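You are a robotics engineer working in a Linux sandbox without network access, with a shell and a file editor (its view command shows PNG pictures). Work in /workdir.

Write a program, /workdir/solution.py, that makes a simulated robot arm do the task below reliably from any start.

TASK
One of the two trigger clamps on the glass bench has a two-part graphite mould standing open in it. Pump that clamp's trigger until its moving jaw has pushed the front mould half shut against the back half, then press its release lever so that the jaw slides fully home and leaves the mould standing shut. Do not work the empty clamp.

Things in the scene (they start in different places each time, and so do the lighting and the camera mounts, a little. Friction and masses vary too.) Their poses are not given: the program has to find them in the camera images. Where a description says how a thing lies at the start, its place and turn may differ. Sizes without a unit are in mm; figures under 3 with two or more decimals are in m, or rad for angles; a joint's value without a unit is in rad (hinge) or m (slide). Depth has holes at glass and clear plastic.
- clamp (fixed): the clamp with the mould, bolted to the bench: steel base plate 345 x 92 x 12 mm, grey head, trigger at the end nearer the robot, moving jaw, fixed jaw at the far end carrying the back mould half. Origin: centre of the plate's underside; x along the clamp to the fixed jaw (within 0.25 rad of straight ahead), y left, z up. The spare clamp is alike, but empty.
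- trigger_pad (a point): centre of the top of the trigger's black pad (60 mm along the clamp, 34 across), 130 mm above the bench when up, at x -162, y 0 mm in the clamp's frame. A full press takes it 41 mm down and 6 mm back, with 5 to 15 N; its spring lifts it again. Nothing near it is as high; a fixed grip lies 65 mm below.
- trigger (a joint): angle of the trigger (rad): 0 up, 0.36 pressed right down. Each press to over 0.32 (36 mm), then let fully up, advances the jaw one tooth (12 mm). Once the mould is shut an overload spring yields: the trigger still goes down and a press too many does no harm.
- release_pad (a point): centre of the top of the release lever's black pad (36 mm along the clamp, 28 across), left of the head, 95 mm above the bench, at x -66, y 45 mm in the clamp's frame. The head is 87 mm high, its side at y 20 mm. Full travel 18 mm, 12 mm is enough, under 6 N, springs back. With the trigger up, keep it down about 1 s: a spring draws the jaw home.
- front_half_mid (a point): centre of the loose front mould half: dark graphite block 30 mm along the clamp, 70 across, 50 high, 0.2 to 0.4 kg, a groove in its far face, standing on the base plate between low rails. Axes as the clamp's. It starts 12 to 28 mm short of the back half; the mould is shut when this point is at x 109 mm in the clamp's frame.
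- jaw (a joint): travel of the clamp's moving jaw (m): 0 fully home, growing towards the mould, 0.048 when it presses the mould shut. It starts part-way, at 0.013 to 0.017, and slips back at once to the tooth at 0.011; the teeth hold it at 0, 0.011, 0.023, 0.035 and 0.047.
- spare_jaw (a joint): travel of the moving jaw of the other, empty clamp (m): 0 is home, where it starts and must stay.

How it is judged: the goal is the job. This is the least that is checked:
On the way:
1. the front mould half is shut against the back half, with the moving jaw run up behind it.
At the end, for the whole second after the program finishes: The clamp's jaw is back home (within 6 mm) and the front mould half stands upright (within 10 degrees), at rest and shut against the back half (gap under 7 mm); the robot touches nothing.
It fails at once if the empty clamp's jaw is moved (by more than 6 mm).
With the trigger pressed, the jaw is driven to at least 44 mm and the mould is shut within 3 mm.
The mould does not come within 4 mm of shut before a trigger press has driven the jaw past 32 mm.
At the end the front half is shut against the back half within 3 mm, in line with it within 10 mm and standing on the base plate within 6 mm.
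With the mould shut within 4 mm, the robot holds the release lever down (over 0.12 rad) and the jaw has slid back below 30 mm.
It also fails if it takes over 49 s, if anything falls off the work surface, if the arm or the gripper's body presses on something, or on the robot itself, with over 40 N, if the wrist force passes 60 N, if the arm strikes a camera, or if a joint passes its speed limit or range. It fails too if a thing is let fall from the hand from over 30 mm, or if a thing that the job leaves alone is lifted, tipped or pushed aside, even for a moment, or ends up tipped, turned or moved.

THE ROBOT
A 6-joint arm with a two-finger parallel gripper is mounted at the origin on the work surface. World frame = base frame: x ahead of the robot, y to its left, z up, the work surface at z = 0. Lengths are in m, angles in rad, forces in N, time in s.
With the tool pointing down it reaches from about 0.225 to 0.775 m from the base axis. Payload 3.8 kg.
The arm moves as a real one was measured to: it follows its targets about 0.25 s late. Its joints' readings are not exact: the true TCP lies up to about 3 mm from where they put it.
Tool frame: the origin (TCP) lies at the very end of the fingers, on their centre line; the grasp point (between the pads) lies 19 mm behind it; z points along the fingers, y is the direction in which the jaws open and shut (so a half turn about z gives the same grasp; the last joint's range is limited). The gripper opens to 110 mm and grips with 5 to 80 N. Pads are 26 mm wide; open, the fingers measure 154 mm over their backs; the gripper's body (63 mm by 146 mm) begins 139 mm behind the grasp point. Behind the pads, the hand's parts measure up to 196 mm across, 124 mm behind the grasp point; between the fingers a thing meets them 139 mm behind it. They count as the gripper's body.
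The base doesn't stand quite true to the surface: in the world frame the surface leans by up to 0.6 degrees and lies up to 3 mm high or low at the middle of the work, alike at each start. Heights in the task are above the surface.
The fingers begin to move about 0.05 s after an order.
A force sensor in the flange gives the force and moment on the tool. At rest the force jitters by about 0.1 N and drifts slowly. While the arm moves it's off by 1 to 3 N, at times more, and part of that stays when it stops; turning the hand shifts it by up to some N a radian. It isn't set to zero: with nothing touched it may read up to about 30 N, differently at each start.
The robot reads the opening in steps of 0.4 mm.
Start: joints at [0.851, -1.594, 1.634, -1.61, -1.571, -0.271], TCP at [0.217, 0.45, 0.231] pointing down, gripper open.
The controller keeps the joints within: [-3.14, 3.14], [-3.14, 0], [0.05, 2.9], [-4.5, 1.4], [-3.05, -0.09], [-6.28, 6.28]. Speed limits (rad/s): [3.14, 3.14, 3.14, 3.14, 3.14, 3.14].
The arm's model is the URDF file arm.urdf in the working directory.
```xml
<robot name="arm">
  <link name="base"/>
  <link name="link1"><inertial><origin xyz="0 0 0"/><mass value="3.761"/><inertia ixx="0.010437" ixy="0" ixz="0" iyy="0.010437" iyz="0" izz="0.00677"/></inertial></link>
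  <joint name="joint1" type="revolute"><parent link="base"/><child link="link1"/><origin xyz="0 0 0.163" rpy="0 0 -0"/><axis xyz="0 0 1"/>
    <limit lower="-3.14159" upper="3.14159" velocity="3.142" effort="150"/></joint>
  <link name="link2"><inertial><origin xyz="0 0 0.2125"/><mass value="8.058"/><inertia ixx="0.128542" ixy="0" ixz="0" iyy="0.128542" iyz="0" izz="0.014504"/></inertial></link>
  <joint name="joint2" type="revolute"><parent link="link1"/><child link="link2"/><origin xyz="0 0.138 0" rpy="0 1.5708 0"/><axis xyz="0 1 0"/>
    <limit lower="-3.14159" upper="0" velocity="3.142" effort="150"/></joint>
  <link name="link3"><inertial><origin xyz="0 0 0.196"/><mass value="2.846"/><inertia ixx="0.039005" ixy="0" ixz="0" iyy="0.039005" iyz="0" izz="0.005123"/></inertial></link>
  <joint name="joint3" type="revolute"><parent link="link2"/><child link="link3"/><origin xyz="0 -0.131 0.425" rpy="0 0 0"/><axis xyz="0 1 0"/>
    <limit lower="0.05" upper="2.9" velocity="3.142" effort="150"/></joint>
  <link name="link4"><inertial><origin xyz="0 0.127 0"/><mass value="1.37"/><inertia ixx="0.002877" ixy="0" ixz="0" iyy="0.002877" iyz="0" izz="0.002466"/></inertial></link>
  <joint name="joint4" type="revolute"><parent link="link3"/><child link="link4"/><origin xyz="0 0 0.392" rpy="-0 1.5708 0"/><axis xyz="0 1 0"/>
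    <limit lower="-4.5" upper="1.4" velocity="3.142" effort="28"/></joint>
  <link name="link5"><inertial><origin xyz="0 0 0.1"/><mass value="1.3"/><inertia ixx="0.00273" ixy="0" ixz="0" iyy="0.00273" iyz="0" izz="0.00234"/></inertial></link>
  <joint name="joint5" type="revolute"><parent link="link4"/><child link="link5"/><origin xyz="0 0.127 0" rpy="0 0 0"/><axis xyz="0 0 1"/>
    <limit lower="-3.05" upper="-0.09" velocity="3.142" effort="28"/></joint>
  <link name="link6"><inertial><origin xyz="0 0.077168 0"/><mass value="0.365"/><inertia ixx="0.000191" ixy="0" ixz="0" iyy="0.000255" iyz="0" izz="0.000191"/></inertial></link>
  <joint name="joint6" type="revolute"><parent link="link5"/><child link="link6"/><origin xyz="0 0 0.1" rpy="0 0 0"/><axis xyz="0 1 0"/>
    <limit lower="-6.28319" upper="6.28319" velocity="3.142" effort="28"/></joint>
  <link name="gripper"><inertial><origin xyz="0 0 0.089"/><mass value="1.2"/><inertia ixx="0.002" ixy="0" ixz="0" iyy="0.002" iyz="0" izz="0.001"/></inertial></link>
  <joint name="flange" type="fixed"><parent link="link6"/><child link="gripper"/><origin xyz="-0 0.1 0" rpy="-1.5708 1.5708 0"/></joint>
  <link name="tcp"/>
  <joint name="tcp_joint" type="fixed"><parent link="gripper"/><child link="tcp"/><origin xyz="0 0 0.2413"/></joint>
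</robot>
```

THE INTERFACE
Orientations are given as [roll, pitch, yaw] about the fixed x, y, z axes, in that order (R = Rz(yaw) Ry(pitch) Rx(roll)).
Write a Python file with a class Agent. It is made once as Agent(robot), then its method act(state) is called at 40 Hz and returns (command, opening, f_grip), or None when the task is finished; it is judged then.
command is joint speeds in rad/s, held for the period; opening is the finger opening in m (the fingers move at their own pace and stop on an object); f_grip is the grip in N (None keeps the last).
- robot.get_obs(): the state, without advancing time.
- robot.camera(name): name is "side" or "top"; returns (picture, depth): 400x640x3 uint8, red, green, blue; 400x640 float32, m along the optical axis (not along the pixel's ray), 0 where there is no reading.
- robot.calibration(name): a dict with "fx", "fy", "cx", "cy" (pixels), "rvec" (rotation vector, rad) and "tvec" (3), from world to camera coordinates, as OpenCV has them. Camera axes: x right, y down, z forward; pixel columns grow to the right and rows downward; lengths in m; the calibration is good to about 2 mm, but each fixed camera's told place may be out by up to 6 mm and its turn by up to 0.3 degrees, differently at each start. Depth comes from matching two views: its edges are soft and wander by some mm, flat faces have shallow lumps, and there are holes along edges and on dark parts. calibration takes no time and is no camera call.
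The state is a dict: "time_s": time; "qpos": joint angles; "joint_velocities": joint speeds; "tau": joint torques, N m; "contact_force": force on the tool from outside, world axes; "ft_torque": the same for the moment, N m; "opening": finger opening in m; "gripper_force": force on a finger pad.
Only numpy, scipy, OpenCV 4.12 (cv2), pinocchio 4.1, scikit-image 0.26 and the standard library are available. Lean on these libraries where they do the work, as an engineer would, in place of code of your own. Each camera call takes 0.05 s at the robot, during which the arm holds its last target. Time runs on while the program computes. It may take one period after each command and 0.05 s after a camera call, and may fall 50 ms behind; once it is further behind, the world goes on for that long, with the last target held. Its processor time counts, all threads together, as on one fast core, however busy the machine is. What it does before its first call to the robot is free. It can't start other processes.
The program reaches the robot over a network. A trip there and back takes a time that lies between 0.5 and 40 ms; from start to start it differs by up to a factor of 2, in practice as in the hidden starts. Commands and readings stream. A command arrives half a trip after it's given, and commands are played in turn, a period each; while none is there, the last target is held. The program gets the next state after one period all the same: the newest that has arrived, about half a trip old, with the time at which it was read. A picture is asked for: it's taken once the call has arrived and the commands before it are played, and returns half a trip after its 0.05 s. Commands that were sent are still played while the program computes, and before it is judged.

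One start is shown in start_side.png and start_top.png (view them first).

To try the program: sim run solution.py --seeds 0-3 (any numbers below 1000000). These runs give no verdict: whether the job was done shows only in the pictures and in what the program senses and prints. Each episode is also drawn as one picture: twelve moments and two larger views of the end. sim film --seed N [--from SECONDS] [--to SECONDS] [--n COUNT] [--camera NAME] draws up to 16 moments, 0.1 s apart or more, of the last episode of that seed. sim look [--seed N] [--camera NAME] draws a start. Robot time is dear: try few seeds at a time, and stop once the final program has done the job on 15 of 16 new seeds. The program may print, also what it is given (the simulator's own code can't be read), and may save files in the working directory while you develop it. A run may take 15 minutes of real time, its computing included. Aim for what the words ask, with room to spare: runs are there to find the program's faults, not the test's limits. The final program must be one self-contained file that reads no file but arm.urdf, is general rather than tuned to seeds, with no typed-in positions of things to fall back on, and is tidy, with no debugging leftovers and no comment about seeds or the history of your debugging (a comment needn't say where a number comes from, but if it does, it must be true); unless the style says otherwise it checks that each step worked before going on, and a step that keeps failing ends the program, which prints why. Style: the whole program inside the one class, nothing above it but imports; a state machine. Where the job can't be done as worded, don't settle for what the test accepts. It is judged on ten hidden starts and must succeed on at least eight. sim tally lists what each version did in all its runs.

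View /workdir/start_side.png

View /workdir/start_top.png

```bash
cd /workdir; ls -la; sim --help; sim run --help; sim look --help; sim film --help; nproc; python -V
```

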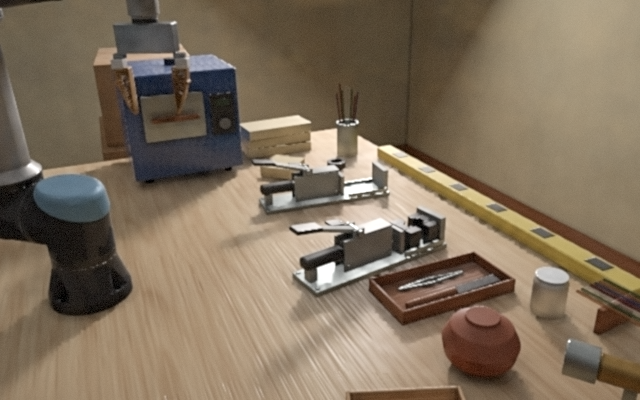

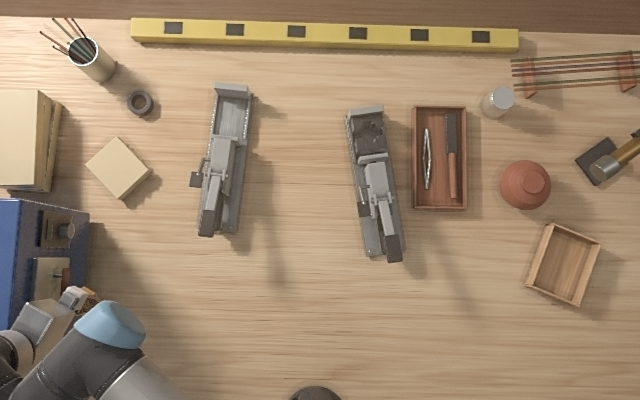

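```text
total 688
drwxr-xr-x  3 agent agent   4096 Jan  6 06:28 .
drwxr-xr-x 23 root  root    4096 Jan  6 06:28 ..
-rw-r--r--  1 agent agent   2853 Jan  1  1970 arm.urdf
drwxr-xr-x  2 agent agent   4096 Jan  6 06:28 pics
-rw-r--r--  1 agent agent 363901 Jan  1  1970 start_side.png
-rw-r--r--  1 agent agent 320294 Jan  1  1970 start_top.png
usage: sim [-h] {run,look,film,tally} ...

positional arguments:
  {run,look,film,tally}

options:
  -h, --help            show this help message and exit
usage: sim run [-h] [--seeds SEEDS] [--film] program

positional arguments:
  program

options:
  -h, --help     show this help message and exit
  --seeds SEEDS
  --film
usage: sim look [-h] [--seed SEED] [--camera CAMERA]

options:
  -h, --help       show this help message and exit
  --seed SEED
  --camera CAMERA
usage: sim film [-h] [--seed SEED] [--from START] [--to STOP] [--n N]
                [--camera CAMERA]

options:
  -h, --help       show this help message and exit
  --seed SEED
  --from START
  --to STOP
  --n N
  --camera CAMERA
4
Python 3.13.15
```

```bash
cd /workdir; mkdir -p data; cat > grab.py <<'E'
import numpy as np, pickle, time, os
class Agent:
    def __init__(s, robot): s.r=robot
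    def act(s, st):
        d={'st':st}
        for n in ('top','side'):
            d[n]=[s.r.camera(n) for _ in range(3)]; d[n+'_cal']=s.r.calibration(n)
        k=len(os.listdir('data'))
        pickle.dump(d,open(f'data/{k}_{time.time_ns()}.pkl','wb'))
        print(k,st,d['top_cal'],d['side_cal'])
        return None
E
sim run grab.py --seeds 0-5; ls data pics
```

```text
seed 0: ran (1.6 s)
  peaks (forces smoothed over 0.04 s; joint_speed as a share of its limit): {'wrist_N': 0.04, 'joint_speed': 0.0}
  printed:
    2 {'time_s': 0.0, 'qpos': array([ 0.850704, -1.594296,  1.6338  , -1.610304, -1.5708  , -0.271308]), 'joint_velocities': array([ 0.00121265, -0.00085271, -0.00227128, -0.00029947, -0.00184564,
            0.00016834]), 'tau': array([ 1.19648348e-01, -2.32916014e+01, -2.45644379e+01, -2.81587040e+00,
            4.88134553e-03,  2.20264604e-03]), 'contact_force': array([  9.11067837,  17.67567077, -29.61726965]), 'ft_torque': array([ 0.79606108, -0.09909902,  0.18714075]), 'gripper_force': 0.0, 'opening': 0.110366} {'fx': 521.8648763978304, 'fy': 521.8648763978304, 'cx': 314.24792351127877, 'cy': 194.39048528192046, 'rvec': array([ 2.146556  , -2.16190447,  0.14760021]), 'tvec': array([-0.00379456,  0.5376079 ,  1.17164953])} {'fx': 546.3298115483044, 'fy': 546.3298115483044, 'cx': 324.31991851274984, 'cy': 191.34598674549954, 'rvec': array([ 1.94269676, -0.40242566,  0.28384963]), 'tvec': array([-0.4899486 ,  0.1684615 ,  1.05121192])}
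seed 1: ran (1.6 s)
  peaks (forces smoothed over 0.04 s; joint_speed as a share of its limit): {'wrist_N': 0.04, 'joint_speed': 0.0}
  printed:
    0 {'time_s': 0.0, 'qpos': array([ 0.850704, -1.594296,  1.6338  , -1.610304, -1.5708  , -0.271296]), 'joint_velocities': array([-0.00025972,  0.0001852 , -0.00195725,  0.00049806,  0.00225151,
            0.00202613]), 'tau': array([ 1.20818117e-01, -2.32986749e+01, -2.45617681e+01, -2.81506931e+00,
            1.08422318e-02,  5.06826200e-03]), 'contact_force': array([  2.67777077, -16.73312782,  -7.63404041]), 'ft_torque': array([ 0.0209527 , -0.09144237,  0.22756299]), 'gripper_force': 0.0, 'opening': 0.110366} {'fx': 521.8648763978304, 'fy': 521.8648763978304, 'cx': 314.24792351127877, 'cy': 194.39048528192046, 'rvec': array([ 2.12551445, -2.16879899,  0.15204043]), 'tvec': array([0.01804199, 0.53352387, 1.18998845])} {'fx': 546.3298115483044, 'fy': 546.3298115483044, 'cx': 324.31991851274984, 'cy': 191.34598674549954, 'rvec': array([ 1.94672514, -0.43965799,  0.25745836]), 'tvec': array([-0.47623512,  0.18998563,  1.0479264 ])}
seed 2: ran (1.6 s)
  peaks (forces smoothed over 0.04 s; joint_speed as a share of its limit): {'wrist_N': 0.04, 'joint_speed': 0.0}
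  printed:
    1 {'time_s': 0.0, 'qpos': array([ 0.850704, -1.594296,  1.6338  , -1.610304, -1.5708  , -0.271296]), 'joint_velocities': array([-0.00052523, -0.00114414,  0.00121489,  0.00135488,  0.00121983,
           -0.00139725]), 'tau': array([ 1.19667726e-01, -2.33034299e+01, -2.45646487e+01, -2.81597794e+00,
            5.37081426e-03, -3.84075575e-03]), 'contact_force': array([ -0.67970719,  -6.47305532, -25.38544249]), 'ft_torque': array([-0.15379657, -0.33381651,  0.0911824 ]), 'gripper_force': 0.0, 'opening': 0.110366} {'fx': 521.8648763978304, 'fy': 521.8648763978304, 'cx': 314.24792351127877, 'cy': 194.39048528192046, 'rvec': array([ 2.18024371, -2.14491447,  0.17825509]), 'tvec': array([-0.01582961,  0.54023445,  1.19634246])} {'fx': 546.3298115483044, 'fy': 546.3298115483044, 'cx': 324.31991851274984, 'cy': 191.34598674549954, 'rvec': array([ 1.97085466, -0.42344782,  0.29297401]), 'tvec': array([-0.49569874,  0.17694684,  1.04952405])}
seed 3: ran (1.61 s)
  peaks (forces smoothed over 0.04 s; joint_speed as a share of its limit): {'wrist_N': 0.04, 'joint_speed': 0.0}
  printed:
    3 {'time_s': 0.0, 'qpos': array([ 0.850704, -1.594296,  1.6338  , -1.610304, -1.5708  , -0.271296]), 'joint_velocities': array([-8.75876433e-04,  8.73693194e-04,  9.39315760e-05,  1.77871376e-03,
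           -4.90915694e-04, -8.97246854e-04]), 'tau': array([ 1.15152891e-01, -2.33114187e+01, -2.45658639e+01, -2.80992609e+00,
            7.91631852e-03, -7.28642053e-04]), 'contact_force': array([ 8.30725944, -0.0946665 ,  0.65613123]), 'ft_torque': array([-0.01593869, -0.1011808 ,  0.0623823 ]), 'gripper_force': 0.0, 'opening': 0.110366} {'fx': 521.8648763978304, 'fy': 521.8648763978304, 'cx': 314.24792351127877, 'cy': 194.39048528192046, 'rvec': array([ 2.1873982 , -2.13764939,  0.1079752 ]), 'tvec': array([0.00717496, 0.51710122, 1.21146793])} {'fx': 546.3298115483044, 'fy': 546.3298115483044, 'cx': 324.31991851274984, 'cy': 191.34598674549954, 'rvec': array([ 1.94137735, -0.41415633,  0.29591906]), 'tvec': array([-0.4756914 ,  0.17543129,  1.03261871])}
seed 4: ran (1.61 s)
  peaks (forces smoothed over 0.04 s; joint_speed as a share of its limit): {'wrist_N': 0.04, 'joint_speed': 0.0}
  printed:
    5 {'time_s': 0.0, 'qpos': array([ 0.850704, -1.594296,  1.6338  , -1.610304, -1.5708  , -0.271296]), 'joint_velocities': array([-8.47614739e-05,  3.14059654e-04, -7.44691663e-04, -3.63720449e-04,
           -1.05301439e-03,  6.74808202e-04]), 'tau': array([ 1.18726983e-01, -2.33076153e+01, -2.45658881e+01, -2.81383877e+00,
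            5.46639392e-04, -2.90694380e-03]), 'contact_force': array([-20.60541982,  -1.66766495,  -6.26486463]), 'ft_torque': array([-0.12006846,  0.61204593,  0.25342813]), 'gripper_force': 0.0, 'opening': 0.110366} {'fx': 521.8648763978304, 'fy': 521.8648763978304, 'cx': 314.24792351127877, 'cy': 194.39048528192046, 'rvec': array([ 2.15183681, -2.12815394,  0.14048485]), 'tvec': array([0.00664148, 0.53824596, 1.19187614])} {'fx': 546.3298115483044, 'fy': 546.3298115483044, 'cx': 324.31991851274984, 'cy': 191.34598674549954, 'rvec': array([ 1.96357684, -0.37563286,  0.25030464]), 'tvec': array([-0.47171435,  0.17082782,  1.08840634])}
seed 5: ran (1.6 s)
  peaks (forces smoothed over 0.04 s; joint_speed as a share of its limit): {'wrist_N': 0.04, 'joint_speed': 0.0}
  printed:
    4 {'time_s': 0.0, 'qpos': array([ 0.850704, -1.594296,  1.6338  , -1.610304, -1.5708  , -0.271296]), 'joint_velocities': array([ 0.0007265 ,  0.00205695, -0.00117711, -0.00131368,  0.00058591,
            0.00013486]), 'tau': array([ 1.19260555e-01, -2.33175019e+01, -2.45712911e+01, -2.81135250e+00,
           -9.01158447e-04,  2.55630404e-03]), 'contact_force': array([  4.11338637, -20.81508865,  -4.04517695]), 'ft_torque': array([-1.31802358, -0.09510185, -0.86462617]), 'gripper_force': 0.0, 'opening': 0.110366} {'fx': 521.8648763978304, 'fy': 521.8648763978304, 'cx': 314.24792351127877, 'cy': 194.39048528192046, 'rvec': array([ 2.14749049, -2.18001462,  0.16031708]), 'tvec': array([0.00308695, 0.52623935, 1.1872031 ])} {'fx': 546.3298115483044, 'fy': 546.3298115483044, 'cx': 324.31991851274984, 'cy': 191.34598674549954, 'rvec': array([ 1.92804149, -0.441158  ,  0.26523397]), 'tvec': array([-0.46778023,  0.21071613,  1.05287098])}
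6 run
data:
0_1799216963126529853.pkl
1_1799216963151032472.pkl
2_1799216963184323080.pkl
3_1799216963229536687.pkl
4_1799216969968653586.pkl
5_1799216970293600586.pkl

pics:
```

```bash
cd /workdir; cat > view.py <<'E'
import numpy as np, pickle, glob, cv2
def cloud(dep,c):
    v,u=np.indices(dep.shape)
    P=np.stack([(u-c['cx'])/c['fx']*dep,(v-c['cy'])/c['fy']*dep,dep],-1)
    R=cv2.Rodrigues(c['rvec'])[0]
    return (P-c['tvec'])@R
if __name__=='__main__':
  rows=[]
  for f in sorted(glob.glob('data/*.pkl')):
    d=pickle.load(open(f,'rb'))
    im,dep=d['top'][0]; P=cloud(dep,d['top_cal'])
    h=cv2.applyColorMap(np.clip((P[...,2]+.01)/.15*255,0,255).astype('u1'),cv2.COLORMAP_TURBO); h[dep==0]=0
    rows.append(np.hstack([cv2.resize(a[50:300,140:480],None,fx=2.5,fy=2.5,interpolation=cv2.INTER_CUBIC) for a in (im[...,::-1],h)]))
    print([ -cv2.Rodrigues(d[n+'_cal']['rvec'])[0].T@d[n+'_cal']['tvec'] for n in('top','side')], np.std((d['top'][1][1]-dep)[(dep>0)&(d['top'][1][1]>0)]))
  cv2.imwrite('a.png',np.vstack(rows[:3]));cv2.imwrite('b.png',np.vstack(rows[3:]))
E
python view.py
```

View /workdir/a.png

View /workdir/b.png

```text
[array([0.35974003, 0.00802413, 1.25362213]), array([ 0.07586789, -1.00528774,  0.58709863])] 0.0056248205
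[array([0.37114857, 0.02498664, 1.25895334]), array([ 0.07205606, -1.00132704,  0.60883515])] 0.0053087412
[array([ 0.37732847, -0.00257688,  1.23264588]), array([ 0.07635769, -1.01963616,  0.57270151])] 0.006099052
[array([0.38417457, 0.00818967, 1.25993751]), array([ 0.05590162, -0.99578095,  0.57328455])] 0.0056905746
[array([0.36972832, 0.01985514, 1.24470692]), array([ 0.05887179, -1.0085914 ,  0.59248158])] 0.0052420637
[array([ 0.36078277, -0.00507417,  1.25703285]), array([ 0.09144387, -1.0324111 ,  0.60173936])] 0.0055553475
```

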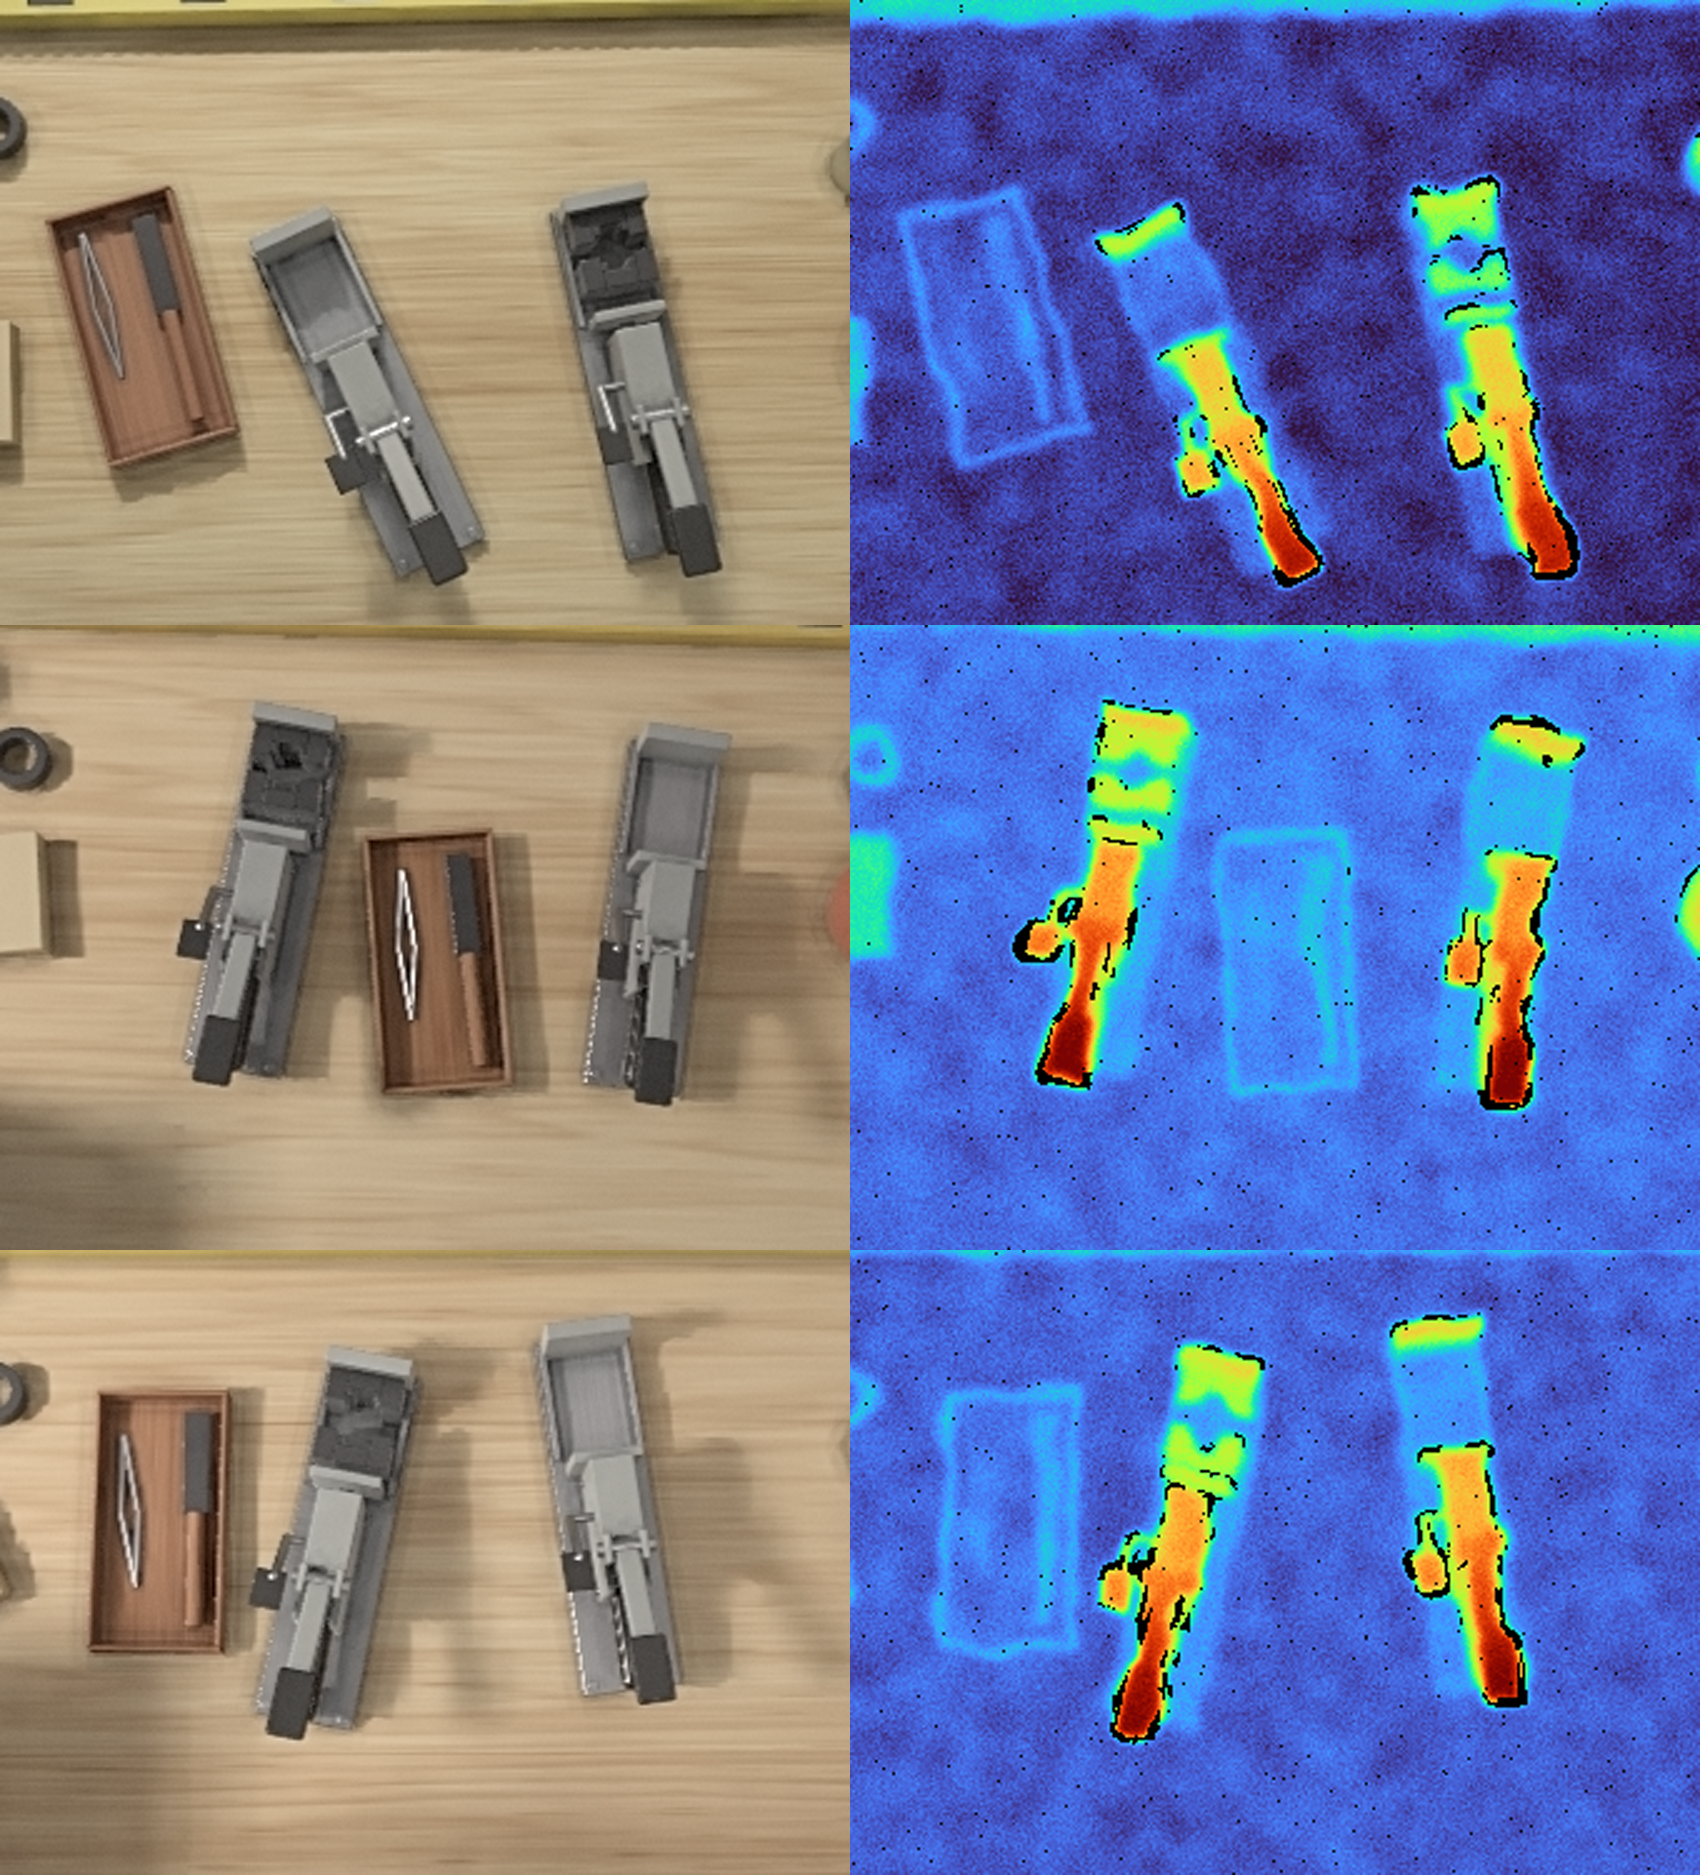

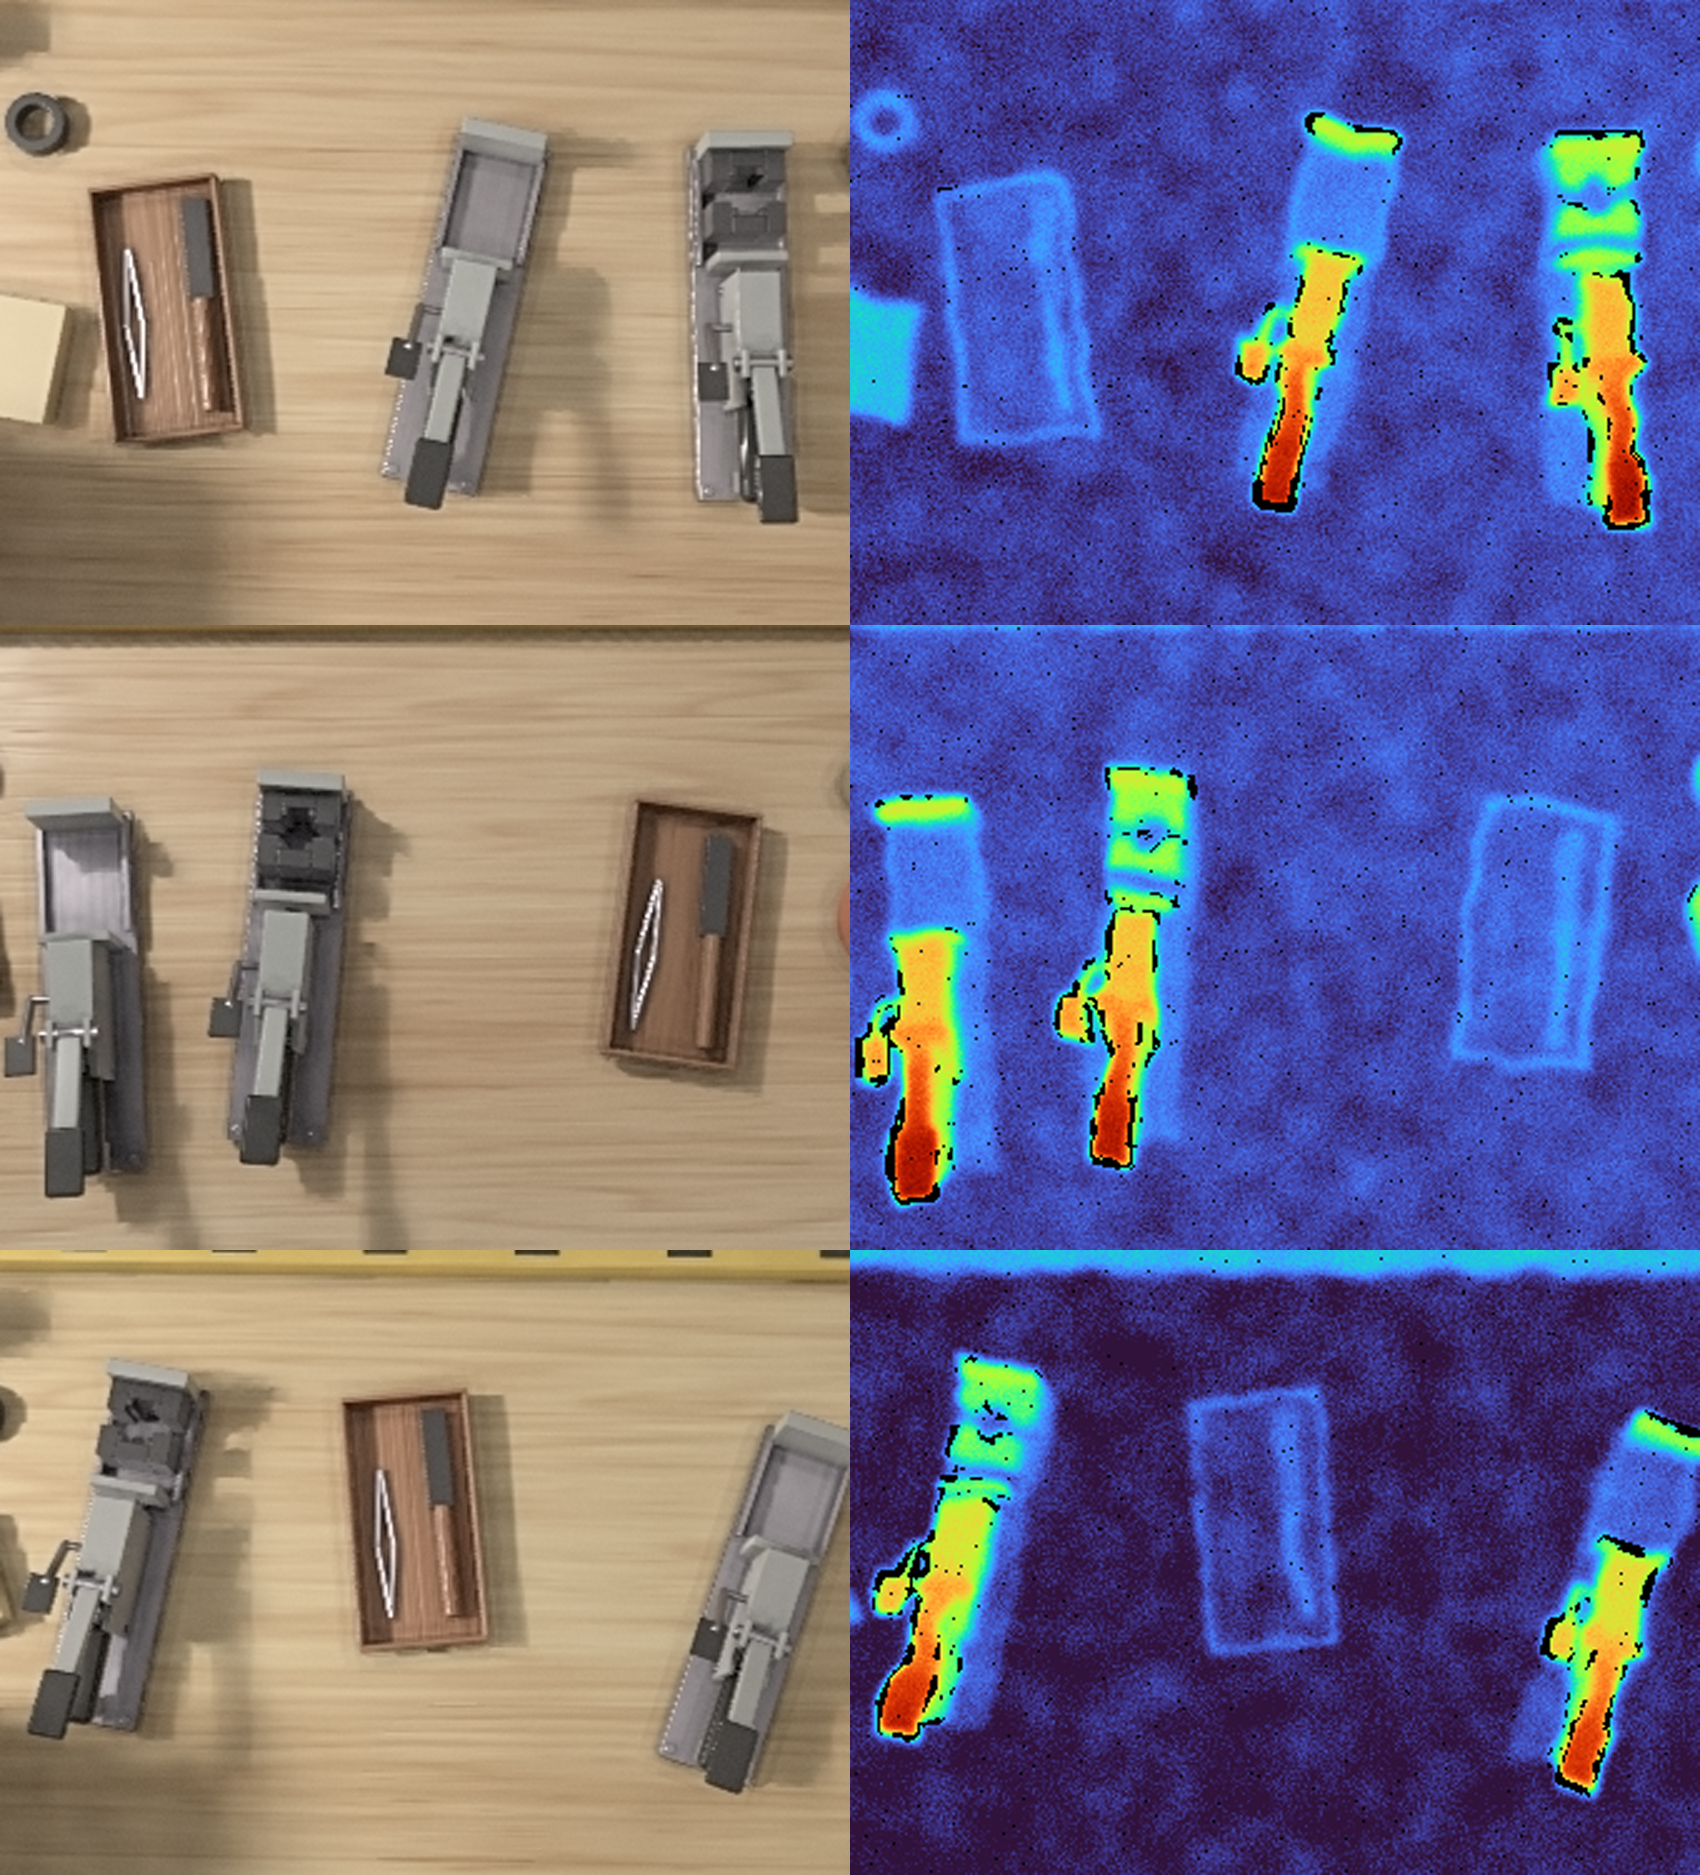

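```bash
cd /workdir; cat > view2.py <<'E'
from view import *
from scipy.optimize import least_squares
rows=[]
for f in sorted(glob.glob('data/*.pkl')):
    d=pickle.load(open(f,'rb'))
    im=np.mean([a[0] for a in d['side']],0).astype('u1')[...,::-1]
    rows.append(np.hstack([cv2.resize(im[140:320,230:490],None,fx=4,fy=4,interpolation=cv2.INTER_CUBIC),cv2.resize(im[0:180,70:230],None,fx=4,fy=4,interpolation=cv2.INTER_CUBIC)]))
    for n in('top','side'):
        dep=d[n][0][1];P=cloud(dep,d[n+'_cal'])
        m=(dep>0)&(abs(P[...,2])<.025)&(P[...,0]>.2)&(P[...,0]<.75)&(abs(P[...,1])<.4)
        p=P[m][::7];A=np.c_[p[:,0]-.5,p[:,1],np.ones(len(p))]
        r=least_squares(lambda x:A@x-p[:,2],[0,0,0],loss='cauchy',f_scale=.003)
        print(n,np.degrees(r.x[:2]).round(2),(r.x[2]*1e3).round(1),end='   ')
    print()
cv2.imwrite('a.png',np.vstack([rows[0],rows[3]]))
E
python view2.py
```

View /workdir/a.png

```text
top [0.26 0.36] -1.6   side [ 0.33 -0.05] -5.6   
top [ 0.59 -0.14] 11.3   side [1.05 0.13] 3.5   
top [0.41 0.07] 6.9   side [0.25 0.22] -0.0   
top [ 0.36 -0.27] 1.1   side [ 0.98 -0.23] -3.2   
top [ 0.31 -0.08] 2.1   side [0.6 0.1] 5.8   
top [ 0.28 -0.1 ] -6.8   side [0.42 0.09] 0.3
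```

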